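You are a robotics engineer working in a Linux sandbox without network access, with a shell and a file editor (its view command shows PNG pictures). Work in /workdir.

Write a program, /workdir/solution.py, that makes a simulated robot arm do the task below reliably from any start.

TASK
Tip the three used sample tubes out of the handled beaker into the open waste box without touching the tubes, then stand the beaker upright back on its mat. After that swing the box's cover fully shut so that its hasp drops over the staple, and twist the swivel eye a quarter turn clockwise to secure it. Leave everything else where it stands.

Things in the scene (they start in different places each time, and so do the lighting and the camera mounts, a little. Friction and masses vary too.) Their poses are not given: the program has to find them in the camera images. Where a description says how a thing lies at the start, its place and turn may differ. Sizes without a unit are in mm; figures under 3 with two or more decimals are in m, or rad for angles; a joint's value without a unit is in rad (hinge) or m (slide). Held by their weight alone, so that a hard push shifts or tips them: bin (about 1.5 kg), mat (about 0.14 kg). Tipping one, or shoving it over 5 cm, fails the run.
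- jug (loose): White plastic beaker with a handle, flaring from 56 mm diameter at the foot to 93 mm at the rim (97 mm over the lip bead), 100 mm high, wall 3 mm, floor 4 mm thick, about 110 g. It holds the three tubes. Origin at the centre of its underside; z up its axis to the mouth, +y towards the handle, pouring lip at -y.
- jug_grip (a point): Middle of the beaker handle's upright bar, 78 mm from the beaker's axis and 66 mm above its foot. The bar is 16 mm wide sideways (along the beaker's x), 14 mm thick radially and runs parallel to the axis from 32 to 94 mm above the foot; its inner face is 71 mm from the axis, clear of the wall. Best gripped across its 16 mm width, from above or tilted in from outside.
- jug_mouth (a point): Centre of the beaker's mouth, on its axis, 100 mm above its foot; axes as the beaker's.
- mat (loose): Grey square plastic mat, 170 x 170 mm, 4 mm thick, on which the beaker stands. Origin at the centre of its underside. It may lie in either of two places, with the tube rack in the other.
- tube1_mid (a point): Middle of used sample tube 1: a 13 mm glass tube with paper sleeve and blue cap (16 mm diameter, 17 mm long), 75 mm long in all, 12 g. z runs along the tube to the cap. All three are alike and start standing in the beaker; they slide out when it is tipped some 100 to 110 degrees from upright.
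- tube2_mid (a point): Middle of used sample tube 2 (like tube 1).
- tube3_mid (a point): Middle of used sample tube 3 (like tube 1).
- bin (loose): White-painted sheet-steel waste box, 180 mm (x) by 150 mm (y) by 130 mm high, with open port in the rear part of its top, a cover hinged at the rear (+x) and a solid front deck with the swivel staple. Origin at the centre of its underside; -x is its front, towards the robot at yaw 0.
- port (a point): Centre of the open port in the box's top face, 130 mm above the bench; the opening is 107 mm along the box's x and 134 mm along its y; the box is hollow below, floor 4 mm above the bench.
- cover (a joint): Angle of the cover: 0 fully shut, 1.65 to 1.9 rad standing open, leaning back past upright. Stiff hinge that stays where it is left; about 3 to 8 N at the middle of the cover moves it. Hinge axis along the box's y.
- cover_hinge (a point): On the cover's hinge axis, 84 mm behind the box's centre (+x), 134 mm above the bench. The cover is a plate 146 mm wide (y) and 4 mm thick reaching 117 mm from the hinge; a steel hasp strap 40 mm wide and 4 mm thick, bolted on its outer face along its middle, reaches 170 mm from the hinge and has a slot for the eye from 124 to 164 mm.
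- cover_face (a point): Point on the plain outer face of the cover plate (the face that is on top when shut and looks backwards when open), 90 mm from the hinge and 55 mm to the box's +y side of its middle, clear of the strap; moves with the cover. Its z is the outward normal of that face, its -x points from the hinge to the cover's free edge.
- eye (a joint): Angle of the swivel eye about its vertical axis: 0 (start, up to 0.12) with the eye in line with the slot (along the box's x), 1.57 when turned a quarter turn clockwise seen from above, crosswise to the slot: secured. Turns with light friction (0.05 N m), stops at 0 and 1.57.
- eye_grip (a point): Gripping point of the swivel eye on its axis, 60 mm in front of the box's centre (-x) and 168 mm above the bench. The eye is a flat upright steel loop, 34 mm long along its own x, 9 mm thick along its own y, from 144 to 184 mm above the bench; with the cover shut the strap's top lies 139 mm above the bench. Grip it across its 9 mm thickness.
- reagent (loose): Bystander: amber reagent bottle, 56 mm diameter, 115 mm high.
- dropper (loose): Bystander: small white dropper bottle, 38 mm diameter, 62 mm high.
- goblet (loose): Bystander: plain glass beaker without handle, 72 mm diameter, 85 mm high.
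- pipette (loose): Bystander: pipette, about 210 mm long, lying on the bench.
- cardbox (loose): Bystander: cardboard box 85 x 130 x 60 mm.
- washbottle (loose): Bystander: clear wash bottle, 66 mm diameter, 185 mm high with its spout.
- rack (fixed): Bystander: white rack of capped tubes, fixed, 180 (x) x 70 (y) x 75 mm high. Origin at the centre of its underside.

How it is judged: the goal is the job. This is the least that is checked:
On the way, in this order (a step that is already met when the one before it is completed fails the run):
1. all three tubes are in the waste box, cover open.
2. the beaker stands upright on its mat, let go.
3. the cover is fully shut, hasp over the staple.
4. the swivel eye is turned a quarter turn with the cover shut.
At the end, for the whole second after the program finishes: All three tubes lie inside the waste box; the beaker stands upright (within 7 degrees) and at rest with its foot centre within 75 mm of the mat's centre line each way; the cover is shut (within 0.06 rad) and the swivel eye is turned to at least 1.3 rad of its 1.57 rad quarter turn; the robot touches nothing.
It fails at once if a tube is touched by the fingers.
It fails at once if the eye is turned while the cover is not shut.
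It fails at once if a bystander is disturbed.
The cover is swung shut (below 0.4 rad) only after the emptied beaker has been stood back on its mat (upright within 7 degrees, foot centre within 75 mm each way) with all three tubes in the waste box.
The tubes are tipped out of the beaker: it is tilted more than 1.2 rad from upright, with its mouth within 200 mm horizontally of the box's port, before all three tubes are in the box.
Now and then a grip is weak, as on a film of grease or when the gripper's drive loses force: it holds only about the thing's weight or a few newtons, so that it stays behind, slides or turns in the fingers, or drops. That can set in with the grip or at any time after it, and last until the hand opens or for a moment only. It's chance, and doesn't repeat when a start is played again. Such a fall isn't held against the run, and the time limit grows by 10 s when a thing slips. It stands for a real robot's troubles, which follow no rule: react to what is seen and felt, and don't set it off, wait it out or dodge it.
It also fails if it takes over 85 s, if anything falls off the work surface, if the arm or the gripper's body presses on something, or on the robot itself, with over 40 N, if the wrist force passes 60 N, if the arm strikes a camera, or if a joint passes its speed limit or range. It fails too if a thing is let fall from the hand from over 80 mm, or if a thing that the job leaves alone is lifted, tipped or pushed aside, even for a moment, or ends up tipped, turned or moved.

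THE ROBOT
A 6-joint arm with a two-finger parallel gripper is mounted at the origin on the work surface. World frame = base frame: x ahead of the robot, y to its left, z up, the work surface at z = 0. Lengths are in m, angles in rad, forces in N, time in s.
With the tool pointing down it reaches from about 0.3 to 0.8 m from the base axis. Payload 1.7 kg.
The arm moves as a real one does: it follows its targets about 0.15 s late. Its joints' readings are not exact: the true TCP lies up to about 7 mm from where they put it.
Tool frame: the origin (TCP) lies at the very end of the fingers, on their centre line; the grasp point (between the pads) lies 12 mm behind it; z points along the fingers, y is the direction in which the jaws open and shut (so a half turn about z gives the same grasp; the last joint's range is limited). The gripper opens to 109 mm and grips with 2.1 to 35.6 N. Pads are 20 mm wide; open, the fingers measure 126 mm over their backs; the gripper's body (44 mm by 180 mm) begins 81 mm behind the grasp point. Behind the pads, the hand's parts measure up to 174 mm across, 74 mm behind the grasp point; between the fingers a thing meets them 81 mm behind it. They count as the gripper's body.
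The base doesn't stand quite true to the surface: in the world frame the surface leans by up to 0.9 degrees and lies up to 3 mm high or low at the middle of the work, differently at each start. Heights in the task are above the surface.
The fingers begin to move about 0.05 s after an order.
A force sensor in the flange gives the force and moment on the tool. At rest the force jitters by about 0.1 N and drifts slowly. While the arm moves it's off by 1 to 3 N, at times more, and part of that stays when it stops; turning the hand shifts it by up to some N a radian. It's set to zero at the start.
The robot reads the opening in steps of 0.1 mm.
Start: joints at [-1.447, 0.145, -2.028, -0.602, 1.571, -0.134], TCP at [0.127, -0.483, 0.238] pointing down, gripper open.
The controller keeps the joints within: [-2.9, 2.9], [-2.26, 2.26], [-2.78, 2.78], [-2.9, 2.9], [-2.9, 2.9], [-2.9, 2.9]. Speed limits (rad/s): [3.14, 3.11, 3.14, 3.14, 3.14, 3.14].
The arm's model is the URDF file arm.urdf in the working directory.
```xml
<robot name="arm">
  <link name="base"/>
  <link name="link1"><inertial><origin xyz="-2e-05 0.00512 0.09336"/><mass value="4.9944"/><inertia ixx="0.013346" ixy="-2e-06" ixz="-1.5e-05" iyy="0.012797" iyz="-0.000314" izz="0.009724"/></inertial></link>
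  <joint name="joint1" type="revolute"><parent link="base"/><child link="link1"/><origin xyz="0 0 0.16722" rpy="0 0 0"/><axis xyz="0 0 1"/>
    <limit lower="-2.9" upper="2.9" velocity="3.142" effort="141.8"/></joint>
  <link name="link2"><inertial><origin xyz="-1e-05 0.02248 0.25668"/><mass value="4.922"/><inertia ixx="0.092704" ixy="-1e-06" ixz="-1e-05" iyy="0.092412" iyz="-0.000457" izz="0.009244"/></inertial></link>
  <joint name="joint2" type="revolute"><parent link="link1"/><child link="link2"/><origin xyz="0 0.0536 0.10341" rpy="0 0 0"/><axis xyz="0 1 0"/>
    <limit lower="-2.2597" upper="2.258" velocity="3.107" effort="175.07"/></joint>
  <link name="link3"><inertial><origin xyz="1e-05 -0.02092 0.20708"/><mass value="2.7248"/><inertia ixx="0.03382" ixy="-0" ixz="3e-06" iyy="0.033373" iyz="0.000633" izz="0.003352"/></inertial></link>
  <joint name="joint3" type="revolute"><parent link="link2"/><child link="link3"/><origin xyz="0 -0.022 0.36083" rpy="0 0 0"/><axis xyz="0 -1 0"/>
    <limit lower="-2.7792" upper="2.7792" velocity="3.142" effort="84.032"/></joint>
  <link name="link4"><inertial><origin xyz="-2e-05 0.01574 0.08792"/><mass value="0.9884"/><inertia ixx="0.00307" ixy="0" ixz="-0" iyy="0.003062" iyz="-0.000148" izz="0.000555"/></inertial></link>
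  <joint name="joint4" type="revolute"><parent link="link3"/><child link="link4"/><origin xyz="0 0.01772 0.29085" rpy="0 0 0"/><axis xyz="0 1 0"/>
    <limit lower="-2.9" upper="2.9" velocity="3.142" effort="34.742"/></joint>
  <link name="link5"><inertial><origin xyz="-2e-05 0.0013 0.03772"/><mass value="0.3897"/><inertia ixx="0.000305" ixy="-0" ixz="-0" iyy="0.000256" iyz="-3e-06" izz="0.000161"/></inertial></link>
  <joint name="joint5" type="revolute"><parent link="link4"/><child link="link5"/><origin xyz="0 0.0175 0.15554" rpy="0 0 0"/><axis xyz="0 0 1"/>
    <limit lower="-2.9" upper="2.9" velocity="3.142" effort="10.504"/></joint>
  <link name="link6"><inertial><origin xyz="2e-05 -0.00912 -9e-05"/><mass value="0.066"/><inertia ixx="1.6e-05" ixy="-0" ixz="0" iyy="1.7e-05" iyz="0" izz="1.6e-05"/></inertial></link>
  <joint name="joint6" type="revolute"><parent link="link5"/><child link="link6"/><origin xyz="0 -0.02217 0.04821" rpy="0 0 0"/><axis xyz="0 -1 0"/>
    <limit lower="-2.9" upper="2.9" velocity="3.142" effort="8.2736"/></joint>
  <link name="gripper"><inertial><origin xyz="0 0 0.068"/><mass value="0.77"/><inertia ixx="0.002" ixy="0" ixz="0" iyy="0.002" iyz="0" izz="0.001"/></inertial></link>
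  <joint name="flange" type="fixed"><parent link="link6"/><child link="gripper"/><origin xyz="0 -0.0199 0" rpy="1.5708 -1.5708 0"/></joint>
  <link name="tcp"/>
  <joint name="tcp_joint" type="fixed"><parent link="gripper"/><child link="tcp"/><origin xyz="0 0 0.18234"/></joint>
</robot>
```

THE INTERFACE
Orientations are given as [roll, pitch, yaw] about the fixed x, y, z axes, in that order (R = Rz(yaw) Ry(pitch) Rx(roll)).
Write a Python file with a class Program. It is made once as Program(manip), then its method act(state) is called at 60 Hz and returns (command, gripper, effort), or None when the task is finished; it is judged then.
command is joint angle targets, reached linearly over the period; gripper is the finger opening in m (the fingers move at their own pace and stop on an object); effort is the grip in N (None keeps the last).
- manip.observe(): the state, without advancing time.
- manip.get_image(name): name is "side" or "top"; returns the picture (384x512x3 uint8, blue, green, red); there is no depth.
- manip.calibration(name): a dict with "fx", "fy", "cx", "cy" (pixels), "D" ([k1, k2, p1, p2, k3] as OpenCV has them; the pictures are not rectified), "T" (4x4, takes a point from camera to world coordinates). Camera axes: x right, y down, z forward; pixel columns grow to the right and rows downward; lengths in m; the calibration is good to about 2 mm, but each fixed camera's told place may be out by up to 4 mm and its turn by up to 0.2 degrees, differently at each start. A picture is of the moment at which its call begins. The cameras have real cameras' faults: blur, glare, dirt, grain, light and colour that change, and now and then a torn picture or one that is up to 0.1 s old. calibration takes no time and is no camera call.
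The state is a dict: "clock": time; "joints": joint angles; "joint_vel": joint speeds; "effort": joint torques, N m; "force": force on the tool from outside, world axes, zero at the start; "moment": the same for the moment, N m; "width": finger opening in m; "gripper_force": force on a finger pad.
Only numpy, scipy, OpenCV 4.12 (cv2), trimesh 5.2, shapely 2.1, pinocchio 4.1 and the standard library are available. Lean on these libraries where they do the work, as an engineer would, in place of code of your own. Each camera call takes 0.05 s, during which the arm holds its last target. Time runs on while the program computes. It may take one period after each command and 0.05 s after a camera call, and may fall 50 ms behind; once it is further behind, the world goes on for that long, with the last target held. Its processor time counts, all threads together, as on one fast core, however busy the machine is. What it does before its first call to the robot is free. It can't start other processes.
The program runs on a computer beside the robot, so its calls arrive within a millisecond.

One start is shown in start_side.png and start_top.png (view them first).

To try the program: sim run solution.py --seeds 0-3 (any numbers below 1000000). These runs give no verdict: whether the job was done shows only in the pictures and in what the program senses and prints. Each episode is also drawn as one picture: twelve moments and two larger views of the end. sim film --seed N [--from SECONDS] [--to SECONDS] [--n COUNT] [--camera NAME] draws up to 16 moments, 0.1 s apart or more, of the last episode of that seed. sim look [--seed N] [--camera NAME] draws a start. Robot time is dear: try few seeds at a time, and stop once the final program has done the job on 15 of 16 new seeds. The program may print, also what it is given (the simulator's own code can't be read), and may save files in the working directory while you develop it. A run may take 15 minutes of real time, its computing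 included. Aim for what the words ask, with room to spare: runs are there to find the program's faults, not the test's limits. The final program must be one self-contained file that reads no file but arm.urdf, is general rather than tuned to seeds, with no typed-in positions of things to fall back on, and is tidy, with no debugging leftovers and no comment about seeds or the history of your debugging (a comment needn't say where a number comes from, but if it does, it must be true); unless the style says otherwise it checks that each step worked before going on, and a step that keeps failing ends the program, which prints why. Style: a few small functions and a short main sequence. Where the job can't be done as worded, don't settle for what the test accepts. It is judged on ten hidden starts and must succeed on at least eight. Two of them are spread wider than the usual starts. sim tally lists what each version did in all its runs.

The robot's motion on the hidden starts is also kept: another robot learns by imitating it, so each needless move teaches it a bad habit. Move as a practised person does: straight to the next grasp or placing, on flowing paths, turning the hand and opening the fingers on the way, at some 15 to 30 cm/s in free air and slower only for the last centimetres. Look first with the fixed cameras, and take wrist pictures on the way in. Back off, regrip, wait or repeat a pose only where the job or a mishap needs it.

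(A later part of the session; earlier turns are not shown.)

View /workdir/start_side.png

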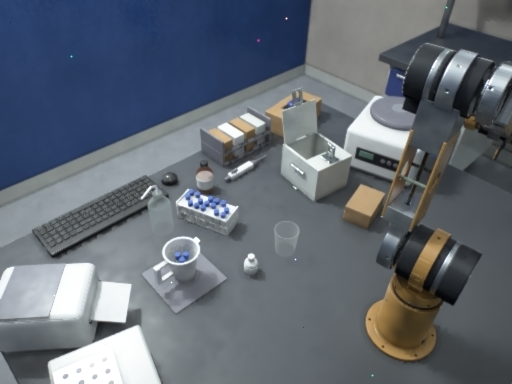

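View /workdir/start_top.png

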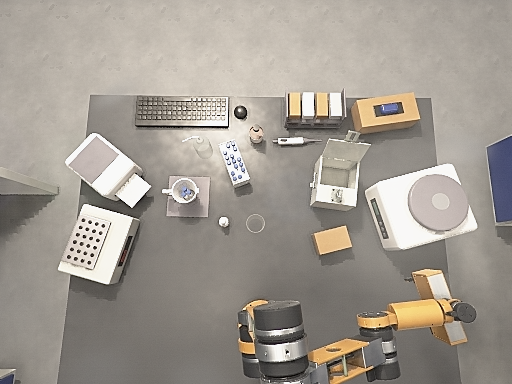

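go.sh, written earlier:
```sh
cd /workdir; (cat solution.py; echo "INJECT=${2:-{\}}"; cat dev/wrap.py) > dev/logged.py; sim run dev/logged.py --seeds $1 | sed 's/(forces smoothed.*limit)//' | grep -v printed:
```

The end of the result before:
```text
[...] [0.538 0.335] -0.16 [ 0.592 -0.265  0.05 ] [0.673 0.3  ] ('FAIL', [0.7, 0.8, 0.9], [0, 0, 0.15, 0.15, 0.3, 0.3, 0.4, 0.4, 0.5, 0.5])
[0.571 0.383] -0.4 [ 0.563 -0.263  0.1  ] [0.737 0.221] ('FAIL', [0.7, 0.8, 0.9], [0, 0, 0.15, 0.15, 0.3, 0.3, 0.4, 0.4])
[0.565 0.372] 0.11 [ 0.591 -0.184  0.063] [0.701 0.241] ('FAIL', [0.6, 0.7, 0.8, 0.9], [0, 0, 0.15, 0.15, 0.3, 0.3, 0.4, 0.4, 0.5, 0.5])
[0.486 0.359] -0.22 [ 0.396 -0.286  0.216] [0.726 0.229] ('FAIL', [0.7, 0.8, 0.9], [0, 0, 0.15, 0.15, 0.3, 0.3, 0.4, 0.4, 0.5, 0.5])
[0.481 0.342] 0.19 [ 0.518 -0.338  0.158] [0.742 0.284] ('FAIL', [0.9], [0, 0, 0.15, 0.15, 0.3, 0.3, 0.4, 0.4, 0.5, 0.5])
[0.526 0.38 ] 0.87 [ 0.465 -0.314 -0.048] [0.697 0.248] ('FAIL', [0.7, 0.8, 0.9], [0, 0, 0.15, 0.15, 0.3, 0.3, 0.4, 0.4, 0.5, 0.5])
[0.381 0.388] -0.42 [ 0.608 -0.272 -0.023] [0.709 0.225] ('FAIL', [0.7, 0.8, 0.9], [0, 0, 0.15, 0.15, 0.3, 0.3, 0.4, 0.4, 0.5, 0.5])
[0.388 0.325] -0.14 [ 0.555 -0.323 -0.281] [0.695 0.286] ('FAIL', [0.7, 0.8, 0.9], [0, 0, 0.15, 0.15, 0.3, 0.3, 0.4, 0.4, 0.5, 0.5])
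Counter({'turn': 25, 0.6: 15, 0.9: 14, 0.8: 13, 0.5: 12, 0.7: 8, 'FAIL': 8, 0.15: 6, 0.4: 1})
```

```bash
cd /workdir; cat > dev/sw.py <<'E'
import sys; sys.path.insert(0,'dev')
from off import *
def rect(v,x0,y0,z,n=400):
    P=np.stack(np.broadcast_arrays(x0-np.arange(n)[:,None]*.001,y0-np.arange(n)[None]*.001,z),-1).reshape(-1,3); u,w=v.project(P,np.eye(4)[None])
    im=cv2.remap(v.image,u.reshape(n,n),w.reshape(n,n),cv2.INTER_CUBIC); im=np.clip(im*250/np.percentile(im,99),0,255).astype(np.uint8)
    im[::50,::3]=im[::3,::50]=(0,0,255); return cv2.putText(im,'%.3f'%z,(3,15),0,.55,(0,255,0),2)
V={i:[View(M(pickle.load(open(f'data/s{i}.pkl','rb'))),n,2) for n in CAMERAS] for i in range(28)}
rows=[np.hstack([rect(v,.7,-.3,z) for z in (.15,.18,.21)]+[rect(v,.75,.75,z) for z in (.11,.135)]) for v in V[2]]
rows+=[np.hstack([rect(V[i][1],.7,-.3,.18) for i in I[:3]]+[rect(V[i][1],.75,.75,.12) for i in I[3:]]) for I in ((0,8,9,27,10),(14,6,17,6,3))]
cv2.imwrite('pics/z.png',np.vstack(rows))
import glob
for f in glob.glob('data/r_*'):
    d=pickle.load(open(f,'rb')); P=np.vstack([apply(fk(l[1]['joints']),HAND) for l in d['log'][100::10]]); print([round(1000*P[P[:,1]<y,2].min(initial=.999)) for y in (-.38,-.42,-.46,-.5)],[round(1000*P[P[:,1]>y,2].min(initial=.999)) for y in (.46,.49)],end=' ')
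V=V[21]
for p in ((.665,.21),(.761,-.08)):
    Ts=pose(grid(p[0]+np.arange(-3,4)*.007,p[1]+np.arange(-3,4)*.007,0))@pose(turn=np.outer(np.arange(0,6.28,.3),Z))[:,None]; Ts=Ts.reshape(-1,4,4); a,b=[v.streak(SPOUT,Ts) for v in V]; k=((a+.03)*(b+.03)).argmax(); print(Ts[k,:2,3],a[k],b[k],a.max(),[v.match(v.outline(bottle_edges,Ts[k]),Ts[k],.7) for v in V])
E
python3 dev/sw.py
```

View /workdir/pics/z.png

```text
[182, 195, 202, 215] [999, 999] [236, 999, 999, 999] [133, 133] [211, 214, 222, 224] [999, 999] [222, 223, 231, 999] [134, 134] [184, 185, 203, 204] [999, 999] [234, 236, 999, 999] [259, 999] [223, 224, 999, 999] [133, 133] [199, 219, 225, 999] [160, 193] [211, 211, 999, 999] [999, 999] [184, 202, 203, 228] [999, 999] [200, 201, 999, 999] [999, 999] [212, 221, 222, 999] [999, 999] [245, 249, 999, 999] [183, 999] [210, 218, 220, 234] [999, 999] [181, 200, 201, 999] [999, 999] [223, 231, 999, 999] [999, 999] [185, 186, 204, 206] [130, 178] [215, 222, 225, 999] [999, 999] [187, 187, 206, 207] [999, 999] [204, 999, 999, 999] [135, 135] [204, 999, 999, 999] [169, 238] [0.672 0.203] 0.23700882 0.04493788 0.24408007 [array(0.078, dtype=float32), array(0.216, dtype=float32)]
[ 0.768 -0.08 ] 0.13783011 0.21090005 0.19703104 [array(-0.066, dtype=float32), array(-0.095, dtype=float32)]
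```

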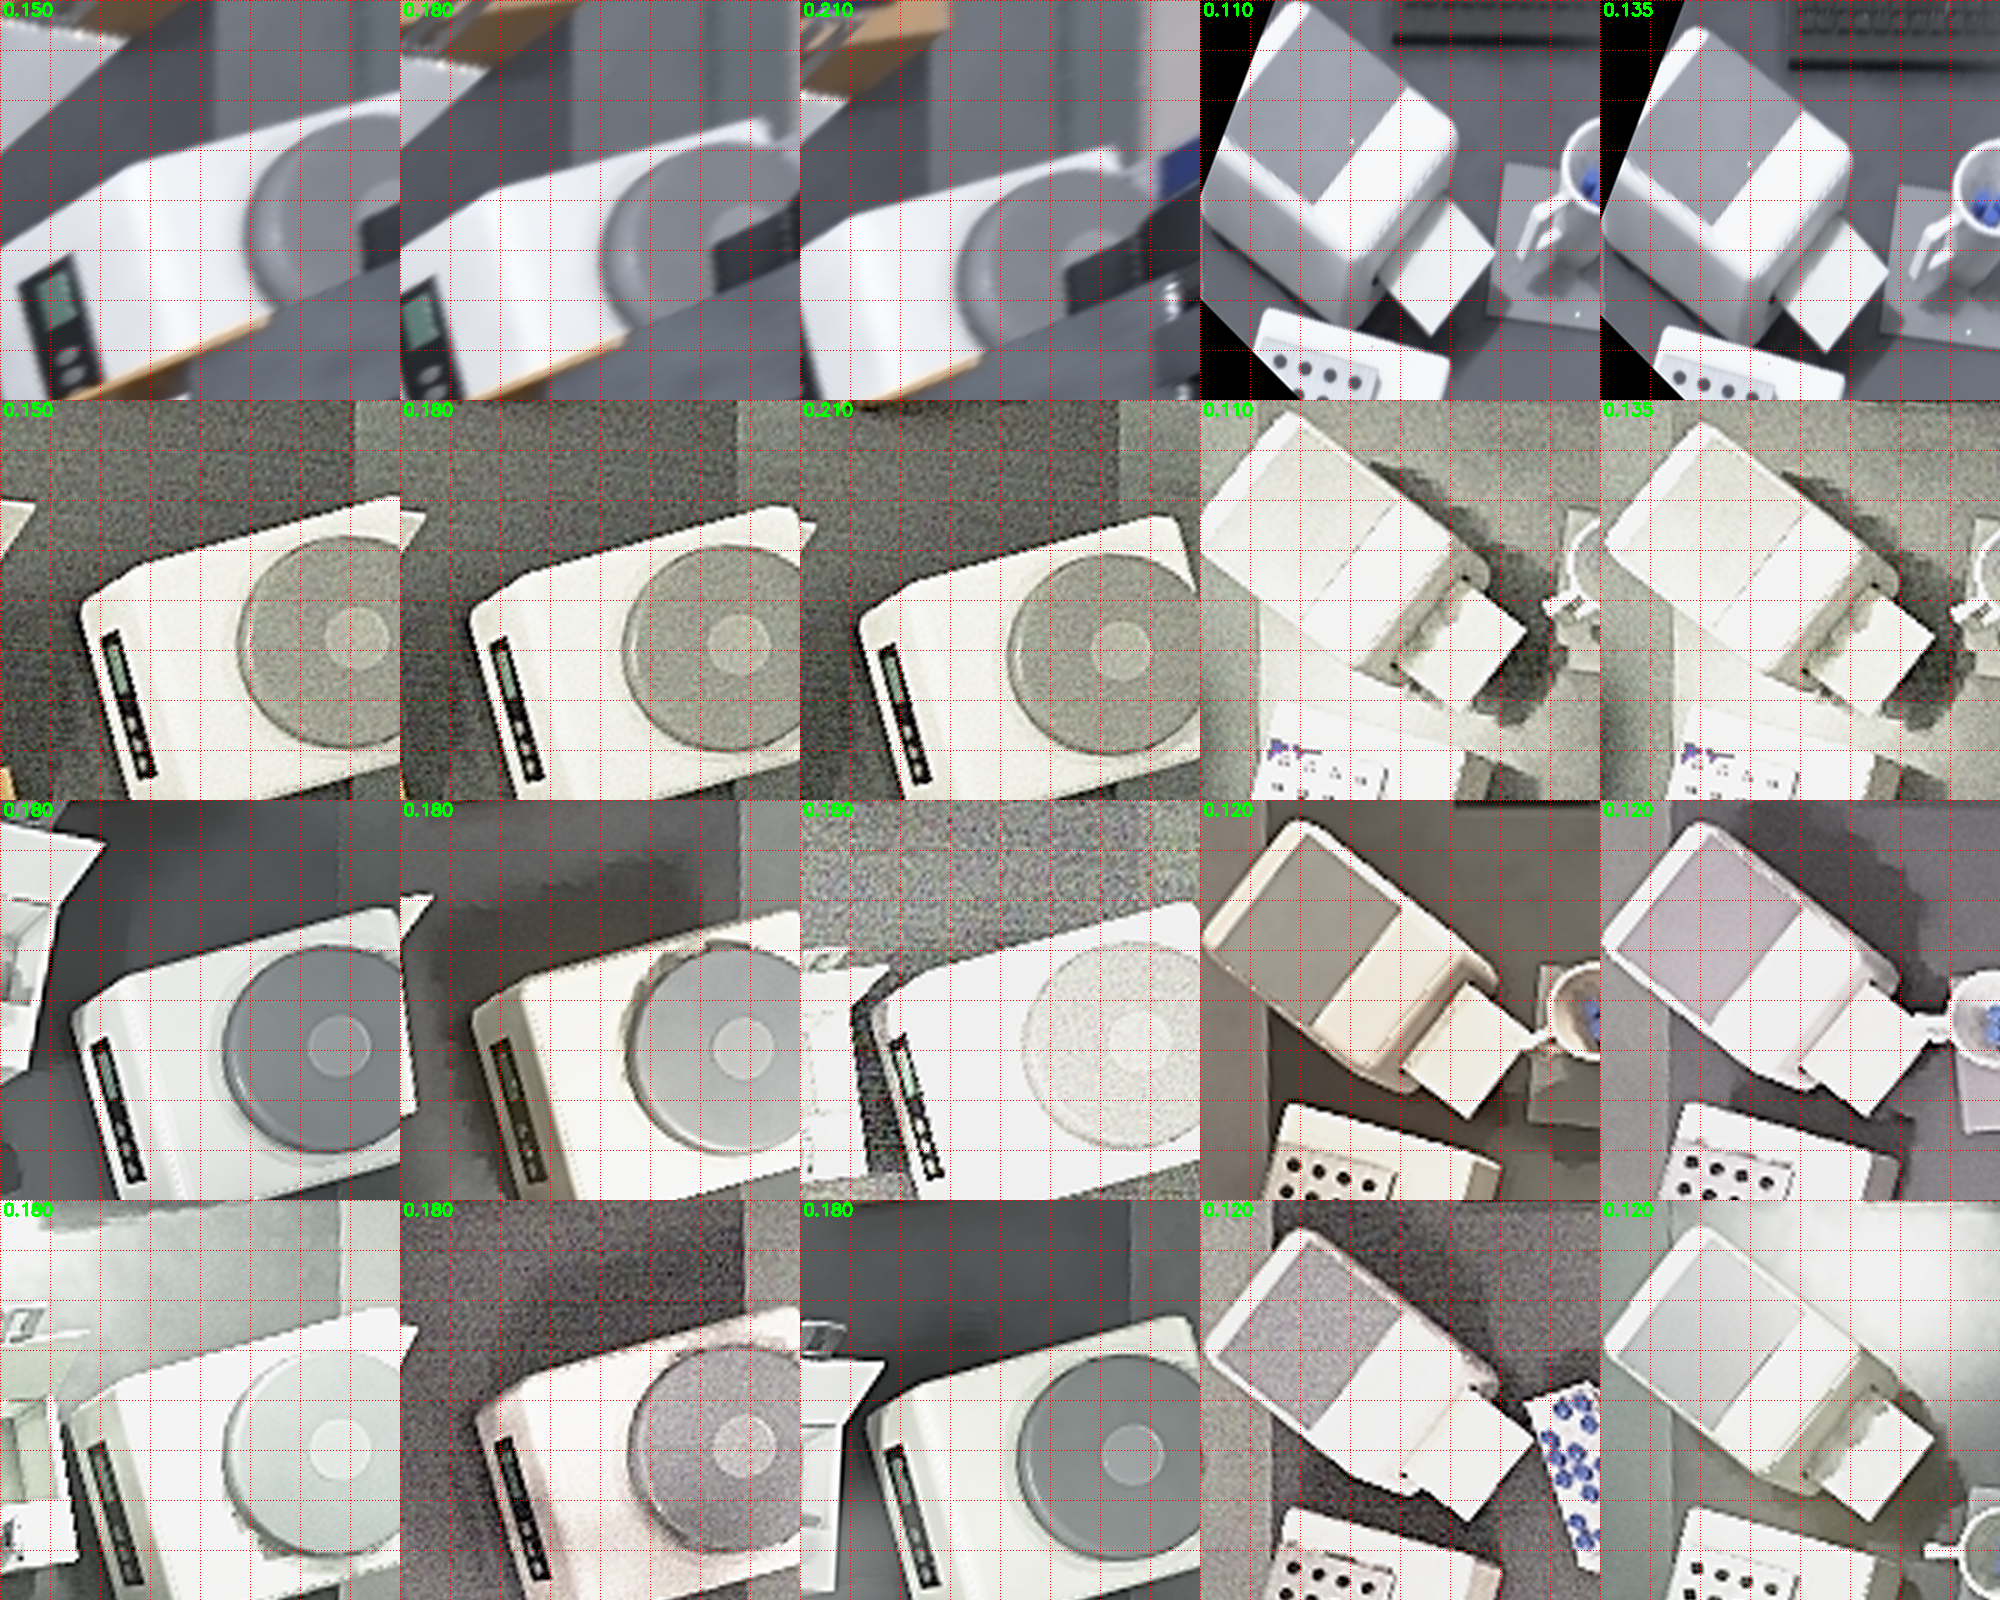

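```bash
cd /workdir; PYTHONPATH=dev python3 - <<'E'
from ed import *
cut("    likely = [","def cover_angle",'''    body = sum(v.match(v.outline(bottle_edges, pose(spots.mean(0))), poses[0], 0.7) for v in views)
    return poses.reshape(-1, 4, 4)[np.argmax(4 * spout + body)]


''')
cut("    floor = np.maximum","    if abs(fk(q) - T)",'''    floor = np.select([y < -0.49, y < -0.38, (y > 0.475) & (x > 0.47), (y > 0.47) | (x > 0.71)], [0.195, 0.175, 0.133, 0.124], 0.1)
''')
rep("(-0.3, 0.5), (-0.3, 0.75))","(0, 0.5), (-0.3, 0.5), (-0.3, 0.75))")
rep("[:3]\n    options","[:4]\n    options")
save()
E
OMP_NUM_THREADS=1 python3 dev/cov.py 1
```

```text
0 [0.712 0.242] 0.7 0.61 2 0.3
1 [0.726 0.27 ] 0.6 0.77 2 0.3
2 [0.726 0.263] 0.6 0.49 2 0.26
3 [0.691 0.263] 0.5 0.51 2 0.27
4 [0.74  0.256] 0.5 0.41 2 0.26
5 [0.698 0.305] 0.6 0.77 2 0.5
6 [0.726 0.277] turn 0.0 0.0 0.7 (np.float64(0.5152705810373294), (0.8, 1.5707963267948966)) 0.54
7 [0.677 0.277] 0.9 0.52 2 0.29
8 [0.691 0.27 ] turn 0.0 0.0 1.0 (np.float64(0.6594393532233911), (0.7, 1.5707963267948966)) 0.45
9 [0.684 0.235] 0.9 0.62 2 0.31
10 [0.691 0.249] 0.5 0.47 2 0.33
11 [0.67  0.221] 0.6 0.65 2 0.43
12 [0.74 0.2 ] 0.7 0.51 2 0.27
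13 [0.698 0.249] 0.8 0.59 2 0.34
14 [0.705 0.298] 0.9 0.66 2 0.33
15 [0.691 0.221] 0.4 0.64 2 0.25
16 [0.726 0.242] 0.7 0.49 2 0.26
17 [0.712 0.235] turn 0.0 0.0 0.7 (np.float64(0.5971258615698658), (0.6, 1.5707963267948966)) 0.34
18 [0.719 0.256] 0.9 0.58 2 0.41
19 [0.74  0.221] turn 0.0 0.0 0.7 (np.float64(0.5514282788504595), (0.7, 1.5707963267948966)) 0.41
20 [0.726 0.277] 0.6 0.64 2 0.31
21 [0.663 0.2  ] turn 0.0 -0.025 0.7 (np.float64(0.6863979326301832), (0.9, 1.5707963267948966)) 0.46
22 [0.733 0.27 ] 0.8 0.59 2 0.32
23 [0.719 0.2  ] 0.8 0.52 2 0.26
24 [0.733 0.2  ] 0.7 0.67 2 0.33
25 [0.705 0.235] 0.9 0.53 2 0.31
26 [0.719 0.403] 0.6 0.62 2 0.25
27 [0.705 0.228] 0.5 0.75 2 0.29
Counter({0.7: 23, 0.5: 19, 0.6: 17, 0.9: 15, 0.8: 14, 0.4: 6, 0.3: 3, 'turn': 2, 0.15: 1})
[0.571 0.383] -0.4 [ 0.563 -0.263  0.1  ] [0.737 0.221] ('FAIL', [0.6, 0.7, 0.8, 0.9], [0, 0, 0.15, 0.15, 0.3, 0.3, 0.4, 0.4])
Counter({0.5: 19, 0.7: 18, 0.8: 15, 0.9: 14, 0.6: 13, 'turn': 12, 0.4: 5, 0.15: 5, 'FAIL': 1})
```

```bash
cd /workdir; python3 - <<'E'
import sys; sys.path.insert(0,'dev')
from off import *
for i in (6,8,17,19,21):
    p=Program(M(pickle.load(open(f'data/s{i}.pkl','rb')))); p.survey(); print(i,p.box[:2,3])
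    for lean in (.15,.3,.4,.5,.6):
        hand=apply(inv(p.bottle)@p.start@handle_grip(lean,1.57),HAND); columns = [((0, 0, 0.13), 0.033), ((0, 0, 0.18), 0.016), (SPOUT[-1], 0.006)]
        print('  ',lean,[round(1000*np.maximum(norm(hand[:, :2] - top[:2], axis=1) - radius, hand[:, 2] - top[2]).min()) for top, radius in columns],[(h,r) for h in (0,-.15,-.3,-.45) for r in (0,.25,.5,.75,1) if strain(pour_legs(p.box,h,r)[-1][0]@handle_grip(lean,np.pi/2),POUR_JOINTS+1.57*np.eye(6)[5])<9])
# beaker clearance to cover (1.62 rad), port edges, eye for each heading
S=np.vstack([ring(.028+.185*z+.002*(z>.095),z,40)[:,0] for z in np.linspace(0,.1,21)])
def bd(P,lo,hi): return norm(np.maximum(np.maximum(np.array(lo)-P,P-np.array(hi)),0),axis=1).min()*1000
for h in (.15,0,-.15,-.3,-.45):
    L=[T for T,_ in pour_legs(np.eye(4),h,0)]; Ts=[between(a,b,s) for a,b in zip(L,L[1:]) for s in (0,.3,.6,1)]; P=np.vstack([apply(T,S) for T in Ts]); C=inv(pose(HINGE,1.65*Y))
    H=[min(bd(apply(C,Q),(-.117,-.073,-.003),(0,.073,.002)),bd(apply(C,Q),(-.17,-.02,0),(0,.02,.005))) for Q in (np.vstack([apply(T@handle_grip(l,1.57),HAND) for T in Ts]) for l in (.15,.4,.6,.9))]
    print(h,'cover %d front %d near %d eye %d'%(bd(apply(C,P),(-.117,-.073,-.003),(0,.073,.002)),bd(P,(-.09,-.075,.12),(-.025,.075,.13)),bd(P,(-.09,.067,0),(.09,.075,.13)),bd(P,(-.077,-.005,.13),(-.043,.005,.184))),'hand-cover',np.round(H))
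E
```

```text
6 [ 0.439 -0.219]
   0.15 [31, 44, 45] []
   0.3 [26, 40, 30] []
   0.4 [24, 40, 20] [(-0.3, 0), (-0.45, 0)]
   0.5 [23, 40, 10] [(0, 0.25), (0, 0.5), (-0.15, 0), (-0.15, 0.25), (-0.15, 0.5), (-0.3, 0), (-0.3, 0.25), (-0.3, 0.5), (-0.45, 0), (-0.45, 0.25), (-0.45, 0.5), (-0.45, 0.75)]
   0.6 [23, 40, 4] [(0, 0), (0, 0.25), (0, 0.5), (-0.15, 0), (-0.15, 0.25), (-0.15, 0.5), (-0.3, 0), (-0.3, 0.25), (-0.3, 0.5), (-0.3, 1), (-0.45, 0), (-0.45, 0.25), (-0.45, 0.5)]
8 [ 0.475 -0.247]
   0.15 [25, 18, 33] []
   0.3 [19, 4, 20] []
   0.4 [14, -4, 10] []
   0.5 [8, -8, 1] [(-0.3, 0.25), (-0.45, 0), (-0.45, 0.25), (-0.45, 0.5)]
   0.6 [2, -8, -5] [(-0.15, 0.25), (-0.15, 0.5), (-0.3, 0.25), (-0.3, 0.5), (-0.45, 0), (-0.45, 0.25), (-0.45, 0.5)]
17 [ 0.408 -0.282]
   0.15 [28, 35, 73] []
   0.3 [22, 23, 53] []
   0.4 [17, 15, 43] []
   0.5 [11, 11, 32] [(-0.15, 0.25), (-0.3, 0), (-0.3, 0.25), (-0.45, 0), (-0.45, 0.25), (-0.45, 0.5)]
   0.6 [5, 10, 21] [(0, 0.25), (0, 0.5), (-0.15, 0), (-0.15, 0.25), (-0.15, 0.5), (-0.3, 0), (-0.3, 0.25), (-0.3, 0.5), (-0.45, 0), (-0.45, 0.25), (-0.45, 0.5)]
19 [ 0.489 -0.223]
   0.15 [26, 39, 31] []
   0.3 [22, 39, 18] []
   0.4 [22, 39, 11] [(-0.45, 0)]
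   0.5 [22, 39, 6] [(0, 0.25), (0, 0.5), (-0.15, 0), (-0.15, 0.25), (-0.15, 0.5), (-0.3, 0), (-0.3, 0.25), (-0.3, 0.5), (-0.45, 0)]
   0.6 [22, 38, 6] [(0, 0.25), (0, 0.5), (-0.15, 0), (-0.15, 0.25), (-0.15, 0.5), (-0.3, 0), (-0.3, 0.25), (-0.45, 0)]
21 [ 0.546 -0.287]
   0.15 [24, 10, 48] []
   0.3 [18, -5, 33] []
   0.4 [13, -11, 22] []
   0.5 [7, -15, 12] []
   0.6 [1, -16, 2] [(-0.15, 0.5), (-0.3, 0.25), (-0.45, 0)]
0.15 cover 12 front 11 near 17 eye 15 hand-cover [0. 0. 2. 9.]
0 cover 12 front 12 near 17 eye 16 hand-cover [ 0.  0.  4. 13.]
-0.15 cover 8 front 13 near 17 eye 15 hand-cover [ 0.  4. 13. 21.]
-0.3 cover 0 front 14 near 18 eye 15 hand-cover [ 1. 11. 18. 27.]
-0.45 cover 0 front 17 near 19 eye 16 hand-cover [ 1. 12. 26. 34.]
```

```bash
cd /workdir; PYTHONPATH=dev python3 - <<'E'
from ed import *
cut("    stages = ((0.125","def handle_grip",'''    stages = ((0.01, 0.125, 0.21, 0.5, FAST), (0.035, 0.04, 0.195, 1.1, 0.17), (0.035, 0.016, 0.172, 1.55, 0.14),
              (0.025, 0.016, 0.13, 1.8, 0.12), (0.02, 0.016, 0.122, 1.9, 0.06), (0.015, 0.016, 0.122, 2.09, 0.06))
    return [(box @ pose((0.022 + swerve * heading, y, z), heading * Z) @ pose(turn=tilt * X) @ pose((0, 0.0485, -0.1), roll * Z), speed)
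            for swerve, y, z, tilt, speed in stages]


def cover_gap(points, poses, cover):
    """The least distance from the cover and its hasp to points carried through the poses."""
    P = np.array([apply(inv(cover) @ T, points) for T in poses])
    P = np.linspace(P[:-1], P[1:], 6)
    parts = (((-0.0585, 0, 0), (0.0585, 0.073, 0.003)), ((-0.085, 0, 0.003), (0.085, 0.02, 0.002)))
    return min(norm(np.maximum(abs(P - middle) - half, 0), axis=-1).min() for middle, half in parts)


''')
cut("def best_pour","def plan(",'''def best_pour(paths, cover, lean, flip):
    """Cost and legs of the easiest of the paths for that grip."""
    best, grip = (np.inf, None), handle_grip(lean, flip)
    for cost, legs in paths:
        cost += 0.3 * lean + strain(legs[-1][0] @ grip, POUR_JOINTS + flip * np.eye(6)[5])
        if cost < best[0] and cover_gap(apply(grip, HAND), [T for T, _ in legs], cover) > 0.015:
            best = cost, legs
    return best


def plan_pours(box, angle):
    """The best pour for each grip. Pouring askew and rolling the handle towards the robot add reach."""
    cover = box @ pose(HINGE, angle * Y)
    paths = [(0.2 * roll + 0.5 * abs(heading), pour_legs(box, heading, roll))
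             for heading in (0, 0.15, -0.15, -0.3, -0.42) for roll in (0, 0.25, 0.5, 0.75)]
    paths = [(cost, legs) for cost, legs in paths if cover_gap(JUG_WALL, [T for T, _ in legs], cover) > 0.008]
    return {g: best_pour(paths, cover, *g) for g in GRIPS if g[0] > 0.2}


''')
rep("for g in GRIPS if pours[g][1])","for g in pours if pours[g][1])")
rep("pours = {g: best_pour(self.box, *g) for g in GRIPS}","pours = plan_pours(self.box, self.cover)")
rep("BOX_TOP = np","JUG_WALL = np.vstack([ring(0.028 + 0.205 * z, z, 20)[:, 0] for z in np.linspace(0, 0.1, 6)])\nBOX_TOP = np")
rep("room > 0.012","room > 0.01")
save()
E
sed -i 's/def go(jug,box,bot)/def go(jug,box,bot,a=1.7)/; s/pours={g:best_pour(box,\*g) for g in GRIPS}/pours=plan_pours(box,a)/; s/p.box,p.bottle))/p.box,p.bottle,p.cover))/' dev/cov.py
python3 - <<'E'
import sys; sys.path.insert(0,'dev')
from off import *
S=np.vstack([ring(.028+.185*z+.002*(z>.095),z,40)[:,0] for z in np.linspace(0,.1,21)])
def bd(P,lo,hi): return norm(np.maximum(np.maximum(np.array(lo)-P,P-np.array(hi)),0),axis=1).min()*1000
for h in (.15,0,-.15,-.3,-.42):
    L=[T for T,_ in pour_legs(np.eye(4),h,0)]; Ts=[between(a,b,s) for a,b in zip(L,L[1:]) for s in (0,.3,.6,1)]; P=np.vstack([apply(T,S) for T in Ts]); C=pose(HINGE,1.65*Y)
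    print(h,'cover %d %d front %d near %d eye %d'%(bd(apply(inv(C),P),(-.117,-.073,-.003),(0,.073,.002)),1000*cover_gap(JUG_WALL,L,C),bd(P,(-.09,-.075,.12),(-.025,.075,.13)),bd(P,(-.09,.067,0),(.09,.075,.13)),bd(P,(-.077,-.005,.13),(-.043,.005,.184))),'hand-cover',np.round([1000*cover_gap(apply(handle_grip(l,1.57),HAND),L,C) for l in (.3,.4,.6,.9)]))
E
OMP_NUM_THREADS=1 python3 dev/cov.py 1
```

```text
0.15 cover 7 7 front 15 near 20 eye 22 hand-cover [ 2.  2.  3. 16.]
0 cover 12 12 front 12 near 20 eye 16 hand-cover [ 2.  1.  7. 21.]
-0.15 cover 18 19 front 10 near 20 eye 11 hand-cover [ 3. 10. 16. 29.]
-0.3 cover 20 20 front 8 near 20 eye 6 hand-cover [18. 22. 29. 39.]
-0.42 cover 15 15 front 7 near 21 eye 3 hand-cover [24. 29. 39. 51.]
0 [0.712 0.242] 0.7 0.61 2 0.4
1 [0.726 0.27 ] 0.6 0.75 2 0.45
2 [0.726 0.263] 0.6 0.49 2 0.34
3 [0.691 0.263] 0.5 0.51 2 0.34
4 [0.74  0.256] 0.4 0.44 2 0.32
5 [0.698 0.305] 0.6 0.77 2 0.4
6 [0.726 0.277] 0.4 1.03 2 0.32
7 [0.677 0.277] 0.9 0.52 2 0.39
8 [0.691 0.27 ] turn 0.0 0.0 1.0 (np.float64(0.6594393532233918), (0.7, 1.5707963267948966)) 0.49
9 [0.684 0.235] 0.9 0.62 2 0.38
10 [0.691 0.249] 0.3 0.5 2 0.38
11 [0.67  0.221] 0.6 0.65 2 0.34
12 [0.74 0.2 ] 0.8 0.52 2 0.29
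13 [0.698 0.249] 0.8 0.59 2 0.37
14 [0.705 0.298] 0.9 0.66 2 0.38
15 [0.691 0.221] 0.5 0.69 2 0.25
16 [0.726 0.242] 0.7 0.49 2 0.33
17 [0.712 0.235] 0.5 1.42 2 0.35
18 [0.719 0.256] 0.9 0.58 2 0.39
19 [0.74  0.221] 0.4 1.62 2 0.45
20 [0.726 0.277] 0.6 0.63 2 0.41
21 [0.663 0.2  ] turn 0.0 -0.025 0.7 (np.float64(0.6863979326301831), (0.9, 1.5707963267948966)) 0.73
22 [0.733 0.27 ] 0.8 0.59 2 0.37
23 [0.719 0.2  ] 0.8 0.52 2 0.4
24 [0.733 0.2  ] 0.7 0.67 2 0.41
25 [0.705 0.235] 0.9 0.53 2 0.32
26 [0.719 0.403] 0.6 0.62 2 0.29
27 [0.705 0.228] 0.5 0.71 2 0.34
Counter({0.5: 32, 0.8: 18, 0.7: 17, 0.9: 15, 0.6: 10, 0.3: 5, 'turn': 2, 0.4: 1})
Traceback (most recent call last):
  File "/workdir/dev/cov.py", line 7, in go
    try: G,T=plan_turn(jug,bot,pours); return 'turn',np.arccos(-G[2,2]).round(2),(T-jug)[0,3].round(3),pin.log3(T[:3,:3]@jug[:3,:3].T)[2].round(2),plan(T,bot,pours),round(time.process_time()-t,2)
             ~~~~~~~~~^^^^^^^^^^^^^^^
  File "/workdir/solution.py", line 396, in plan_turn
    raise Failure("the arm cannot both take the handle and reach the pour without hitting something")
solution.Failure: the arm cannot both take the handle and reach the pour without hitting something

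During handling of the above exception, another exception occurred:

Traceback (most recent call last):
  File "/workdir/dev/cov.py", line 18, in <module>
    r=go(pose((*j,.004),w*Z),pose((*b[:2],0),b[2]*Z),pose((*o,0),rng.uniform(1.5,3)*Z)); C[r[0]]+=1
  File "/workdir/dev/cov.py", line 8, in go
    except Failure: return 'FAIL',[g[0] for g in GRIPS[::2] if pours[g][1]],[g[0] for g in GRIPS if pick_cost(jug,bot,*g)<9e9]
                                                               ~~~~~^^^
KeyError: (0, 1.5707963267948966)
```

```bash
cd /workdir; PYTHONPATH=dev python3 - <<'E'
from ed import *
cut("    stages = ((0.01,","def cover_gap",'''    stages = ((0.125, 0.21, 0.5, FAST), (0.04, 0.195, 1.1, 0.17), (0.016, 0.172, 1.55, 0.14),
              (0.016, 0.128, 1.8, 0.12), (0.016, 0.122, 1.9, 0.06), (0.016, 0.122, 2.09, 0.06))
    spout = pose((0, 0.0485, -0.1), roll * Z)
    return [(box @ pose((0.022 + 0.2 * heading * (z - 0.11), y, z), heading * Z) @ pose(turn=tilt * X) @ spout, speed)
            for y, z, tilt, speed in stages]


''')
rep("(0, 0.15, -0.15, -0.3, -0.42)","(0, -0.15, -0.3, -0.42)")
rep("> 0.4 * cap_blue","> 0.55 * cap_blue")
cut("        pitch = self.pitch()\n        arc","    def inspect_beaker",'''        pitch, free = max(self.pitch(), 0), self.moment()
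        pitches = np.linspace(0, 1.45, 30)
        arc = (pose(TOE, np.outer(pitches, X)) @ pose(HOLD - TOE))[:, :3, 3] @ self.home[:3, :3].T
        arc -= arc[0]                               # where the pads are when the beaker stands on its toe at each pitch
        over = pose(arc[abs(pitches - pitch).argmin()] * (1, 1, 0)) @ place
        yield from self.move((raised(over, 0.08), 0.12))
        yield from self.move((raised(over, -0.003), 0.04), until=lambda: norm(self.moment() - free) > 0.1)
        yield from self.jaws(0, 2.5)
        rise = (self.hand - place)[2, 3]
        last = abs(arc[:14, 2] - rise).argmin()
        if last == 13:                              # beyond this pitch the height no longer tells it
            last = max(last, abs(pitches - pitch).argmin())
        slid = np.linspace(rise - arc[last, 2], 0, last + 1) - 0.003
        yield from self.move(*[(pose(p - arc[last] * (1, 1, 0) + h * Z) @ over, 0.06) for p, h in zip(arc[last::-1], slid)])
        yield from self.hold(0.2)

''')
save()
E
sed -i 's/for g in GRIPS\[::2\] if pours/for g in pours if pours/' dev/cov.py; OMP_NUM_THREADS=1 python3 dev/cov.py
bash dev/go.sh 21,27,9,19; python3 dev/an.py 4; sim tally | tail -2;  python3 -c "
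import cv2,numpy as np; cv2.imwrite('pics/z.png',np.vstack([cv2.imread('pics/plot.png'),cv2.imread('pics/end.png')]))"
```

View /workdir/pics/z.png

```text
Counter({0.5: 32, 0.8: 18, 0.7: 17, 0.9: 15, 0.6: 10, 0.3: 5, 'turn': 2, 0.4: 1})
[0.571 0.383] -0.4 [ 0.563 -0.263  0.1  ] [0.737 0.221] ('FAIL', [0.6, 0.7, 0.8, 0.8, 0.9, 0.9], [0, 0, 0.15, 0.15, 0.3, 0.3, 0.4, 0.4])
Counter({0.5: 32, 0.8: 17, 0.7: 15, 0.9: 14, 'turn': 10, 0.6: 8, 0.3: 5, 'FAIL': 1})
seed 21: ran (32.97 s, 1.61 s of it while the program computed)
  peaks : {'wrist_N': 16.54, 'joint_speed': 0.51}
    0.261159 take_@0.0 carry@6.5 inspe@9.3 take_@9.3 carry@11.1 pitcht@12.9=0.00 pitch@15.8=0.00 pitcht@18.9=0.00 inspe@20.8 shut_@20.8 turn_@26.6 eye[0. 0. 0.] Wmin 0.95
seed 27: ran (32.37 s, 1.48 s of it while the program computed)
  peaks : {'wrist_N': 18.61, 'joint_speed': 0.51}
    0.209718 take_@0.0 carry@7.1 pitcht@9.6=0.00 pitch@13.0=0.00 pitcht@17.4=0.00 inspe@19.4 shut_@19.4 turn_@26.0 eye[ 0.  0. -1.] Wmin 1.35
seed 9: ran (29.57 s, 1.24 s of it while the program computed)
  peaks : {'wrist_N': 19.93, 'joint_speed': 0.51}
    0.234300 take_@0.0 carry@6.4 pitcht@8.6=0.00 pitch@11.7=0.00 pitcht@15.2=0.00 inspe@17.1 shut_@17.1 turn_@23.1 eye[-0.  0.  2.] Wmin 1.34
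seed 19: ran (29.07 s, 1.35 s of it while the program computed)
  peaks : {'wrist_N': 20.63, 'joint_speed': 0.51}
    0.233628 take_@0.0 carry@6.2 pitcht@8.1=-0.52 pitch@11.4=0.00 pitcht@14.8=0.00 inspe@16.7 shut_@16.7 turn_@22.4 eye[ 0.  0. -5.] Wmin 0.93
seed 9 drawn, picture: /workdir/pics/film_60_9.png
seed 19 drawn, picture: /workdir/pics/film_60_19.png
seed 21 drawn, picture: /workdir/pics/film_60_21.png
seed 27 drawn, picture: /workdir/pics/film_60_27.png
4 run
0.233628 box moved [ 4. -2.] 0.003 jug score 0.56/0.56 blue 0.026/0.213 [0.62 0.08] 0.2 [ 0.49 -0.22] -0.18
0.209718 box moved [ 4. -0.] 0.009 jug score 0.44/0.43 blue 0.086/0.219 [0.54 0.36] 0.38 [ 0.53 -0.23] -0.08
0.261159 box moved [ 1. -2.] 0.012 jug score 0.36/0.15 blue 0.048/0.087 [0.57 0.04] 0.78 [ 0.55 -0.29] -0.16
0.234300 box moved [ 3. -2.] 0.013 jug score 0.45/0.29 blue 0.019/0.131 [0.52 0.18] 0.24 [ 0.41 -0.3 ] 0.11
version 10, dev/logged.py: 4 runs, on seeds 9,19,21,27; peak wrist force 21 N, highest fall 102 mm, largest shift of a thing to be left alone 0 mm
The program as it stands hasn't run.
```

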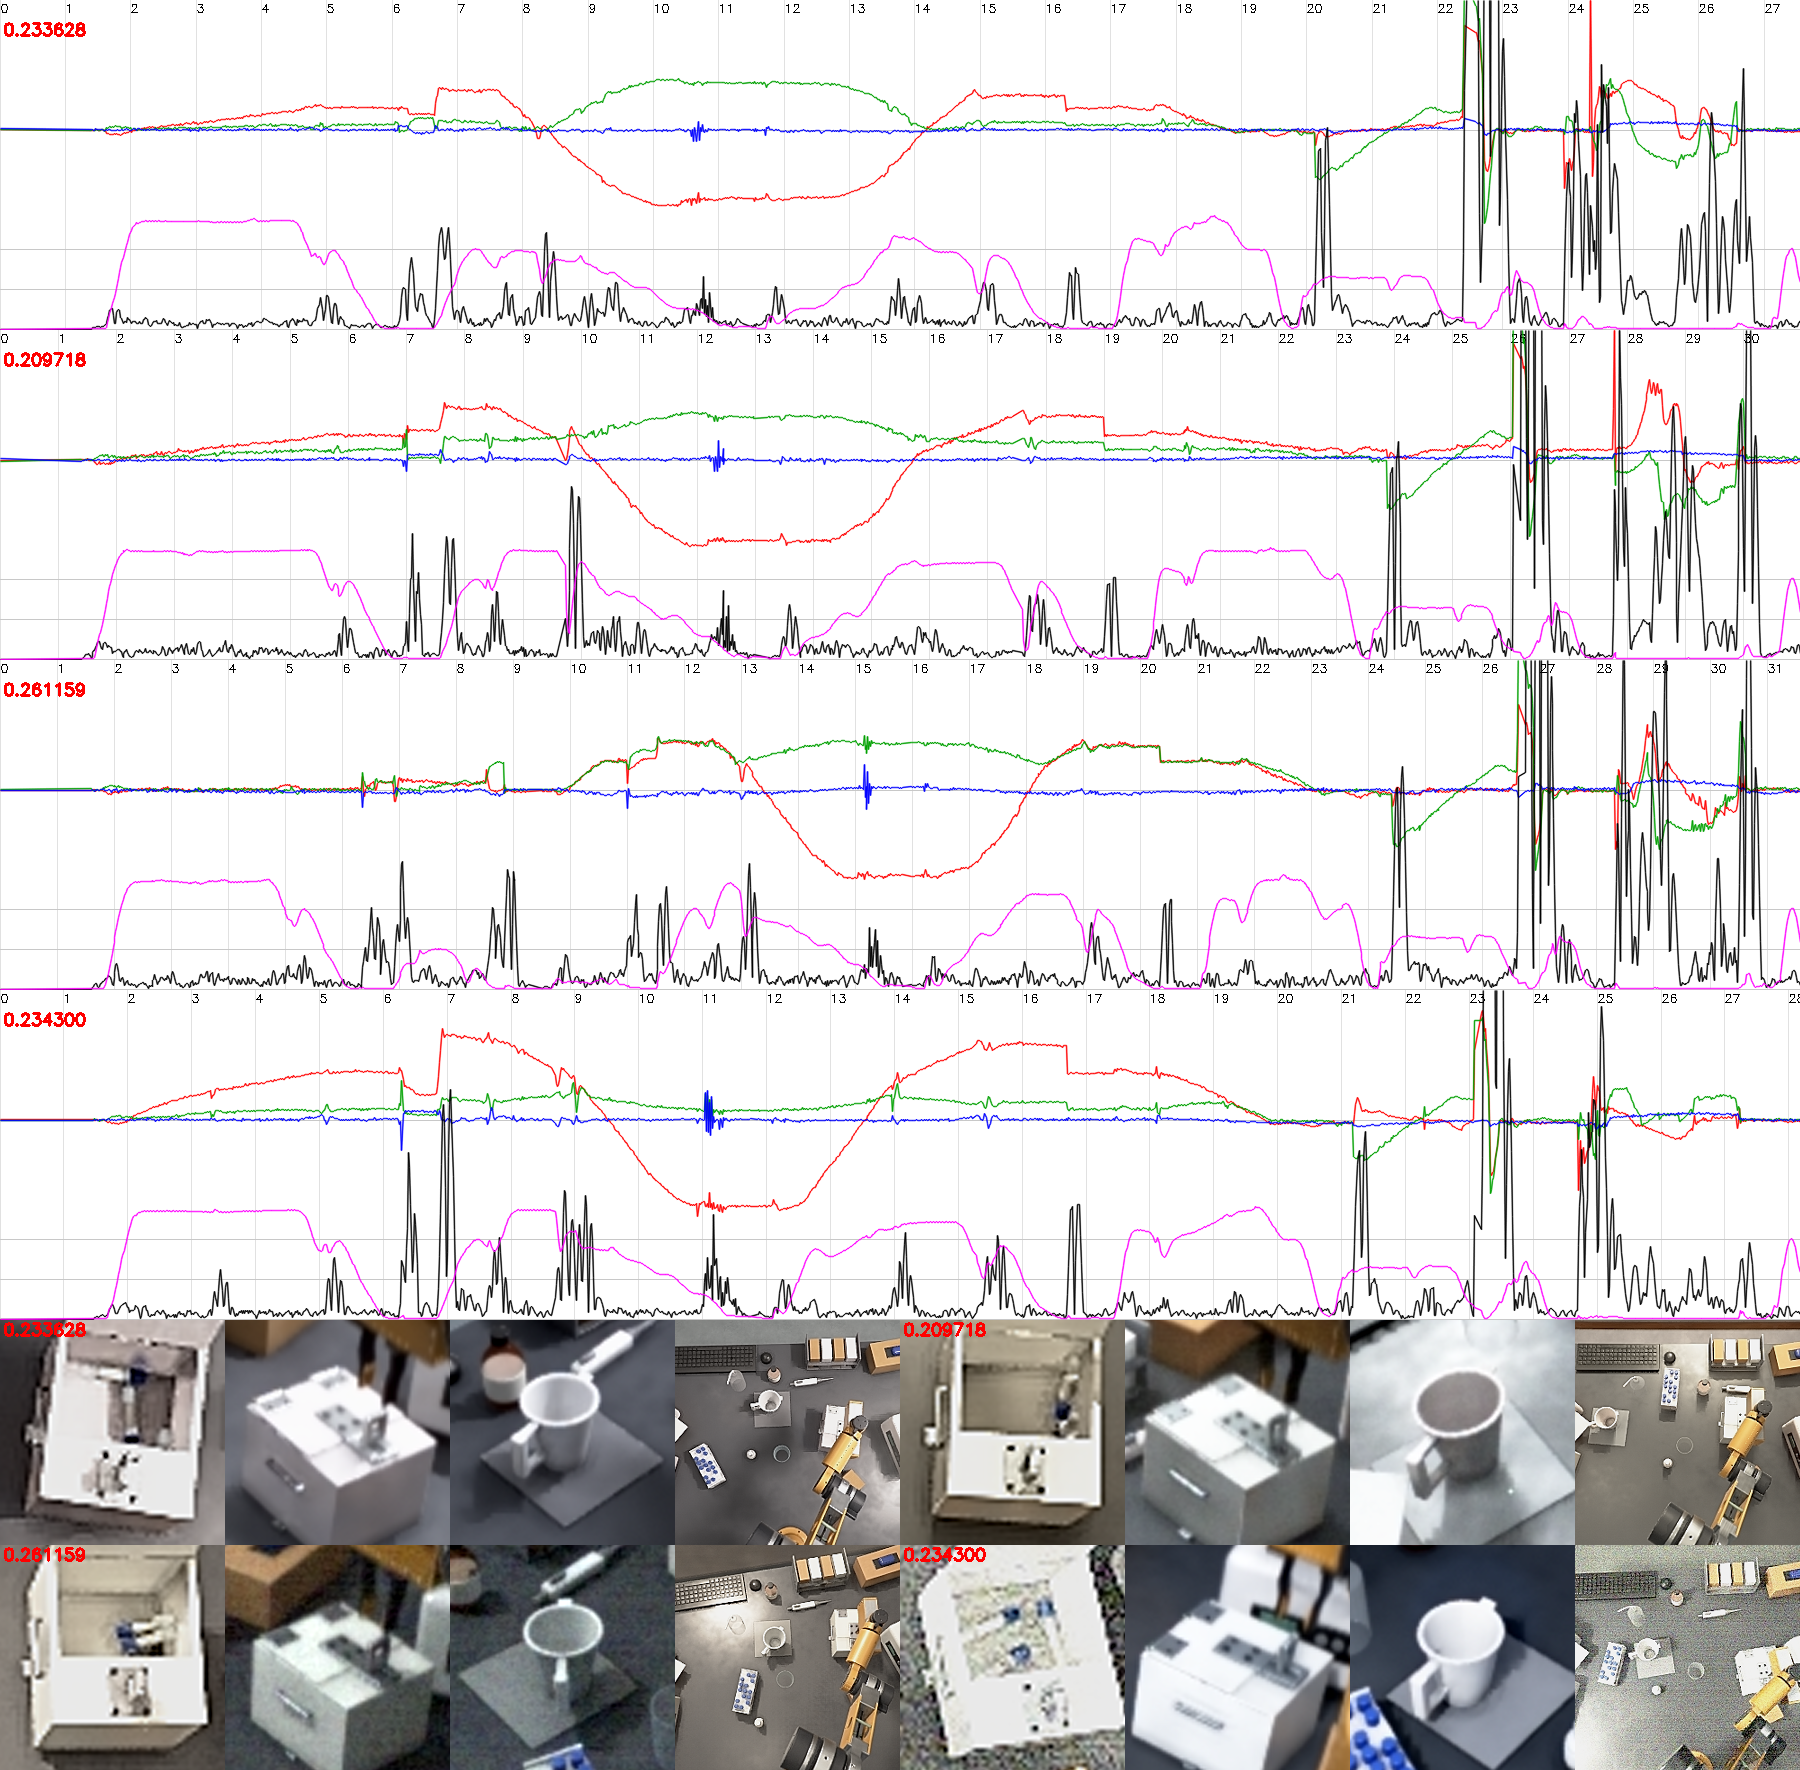

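```bash
cd /workdir; cat > dev/each.sh <<'E'
cd /workdir; for s in $1; do (cat solution.py; echo "INJECT=${2:-{\}} # $s"; cat dev/wrap.py) > dev/logged.py; sim run dev/logged.py --seeds $s | sed 's/(forces smoothed.*limit)//' | grep -vE "printed:|drawn|^1 run|peaks"; sim tally | tail -2 | head -1 | cut -d';' -f2; done
E
bash dev/each.sh "21 28 29 30"
```

```text
seed 21: ran (32.7 s, 1.33 s of it while the program computed)
    0.261159 take_@0.0 carry@6.4 inspe@9.2 take_@9.2 carry@10.9 pitcht@12.7=-0.78 pitch@15.6=0.00 pitcht@18.6=0.00 inspe@20.5 shut_@20.5 turn_@26.4 eye[ 0. -0.  0.] Wmin 0.95
 peak wrist force 16 N, highest fall 59 mm, largest shift of a thing to be left alone 0 mm
seed 28: ran (30.92 s, 0.91 s of it while the program computed)
    0.234125 take_@0.0 carry@6.7 pitcht@9.1=0.00 pitch@12.2=0.00 pitcht@16.1=0.00 inspe@18.0 shut_@18.0 turn_@24.4 eye[ 0. -0. -0.] Wmin 1.43
 peak wrist force 20 N, highest fall 50 mm, largest shift of a thing to be left alone 0 mm
seed 29: ran (39.76 s, 0.78 s of it while the program computed)
    Slip: the handle is not held
    Slip: the handle is not held
    Stopped: the beaker could not be emptied and stood back on its mat
    0.246347 take_@0.0 carry@6.2 pitcht@8.7=-0.65 pitch@11.8=0.00 pitcht@15.7=0.00 inspe@17.6 take_@17.6 carry@18.8 pitcht@21.2=0.00 pitch@24.4=0.00 pitcht@28.1=0.00 inspe@30.0 take_@30.0 carry@31.1 stand@31.2 inspe@32.1 take_@33.3 carry@35.5 stand@35.9 inspe@36.9 Wmin 1.21
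 peak wrist force 2 N, highest fall 51 mm, largest shift of a thing to be left alone 0 mm
seed 30: ran (27.61 s, 1.19 s of it while the program computed)
    0.213110 take_@0.0 carry@6.2 pitcht@7.9=0.00 pitch@10.8=0.00 pitcht@13.3=0.00 inspe@15.3 shut_@15.3 turn_@21.3 eye[-0. -0. -2.] Wmin 0.99
 peak wrist force 17 N, highest fall 48 mm, largest shift of a thing to be left alone 0 mm
```

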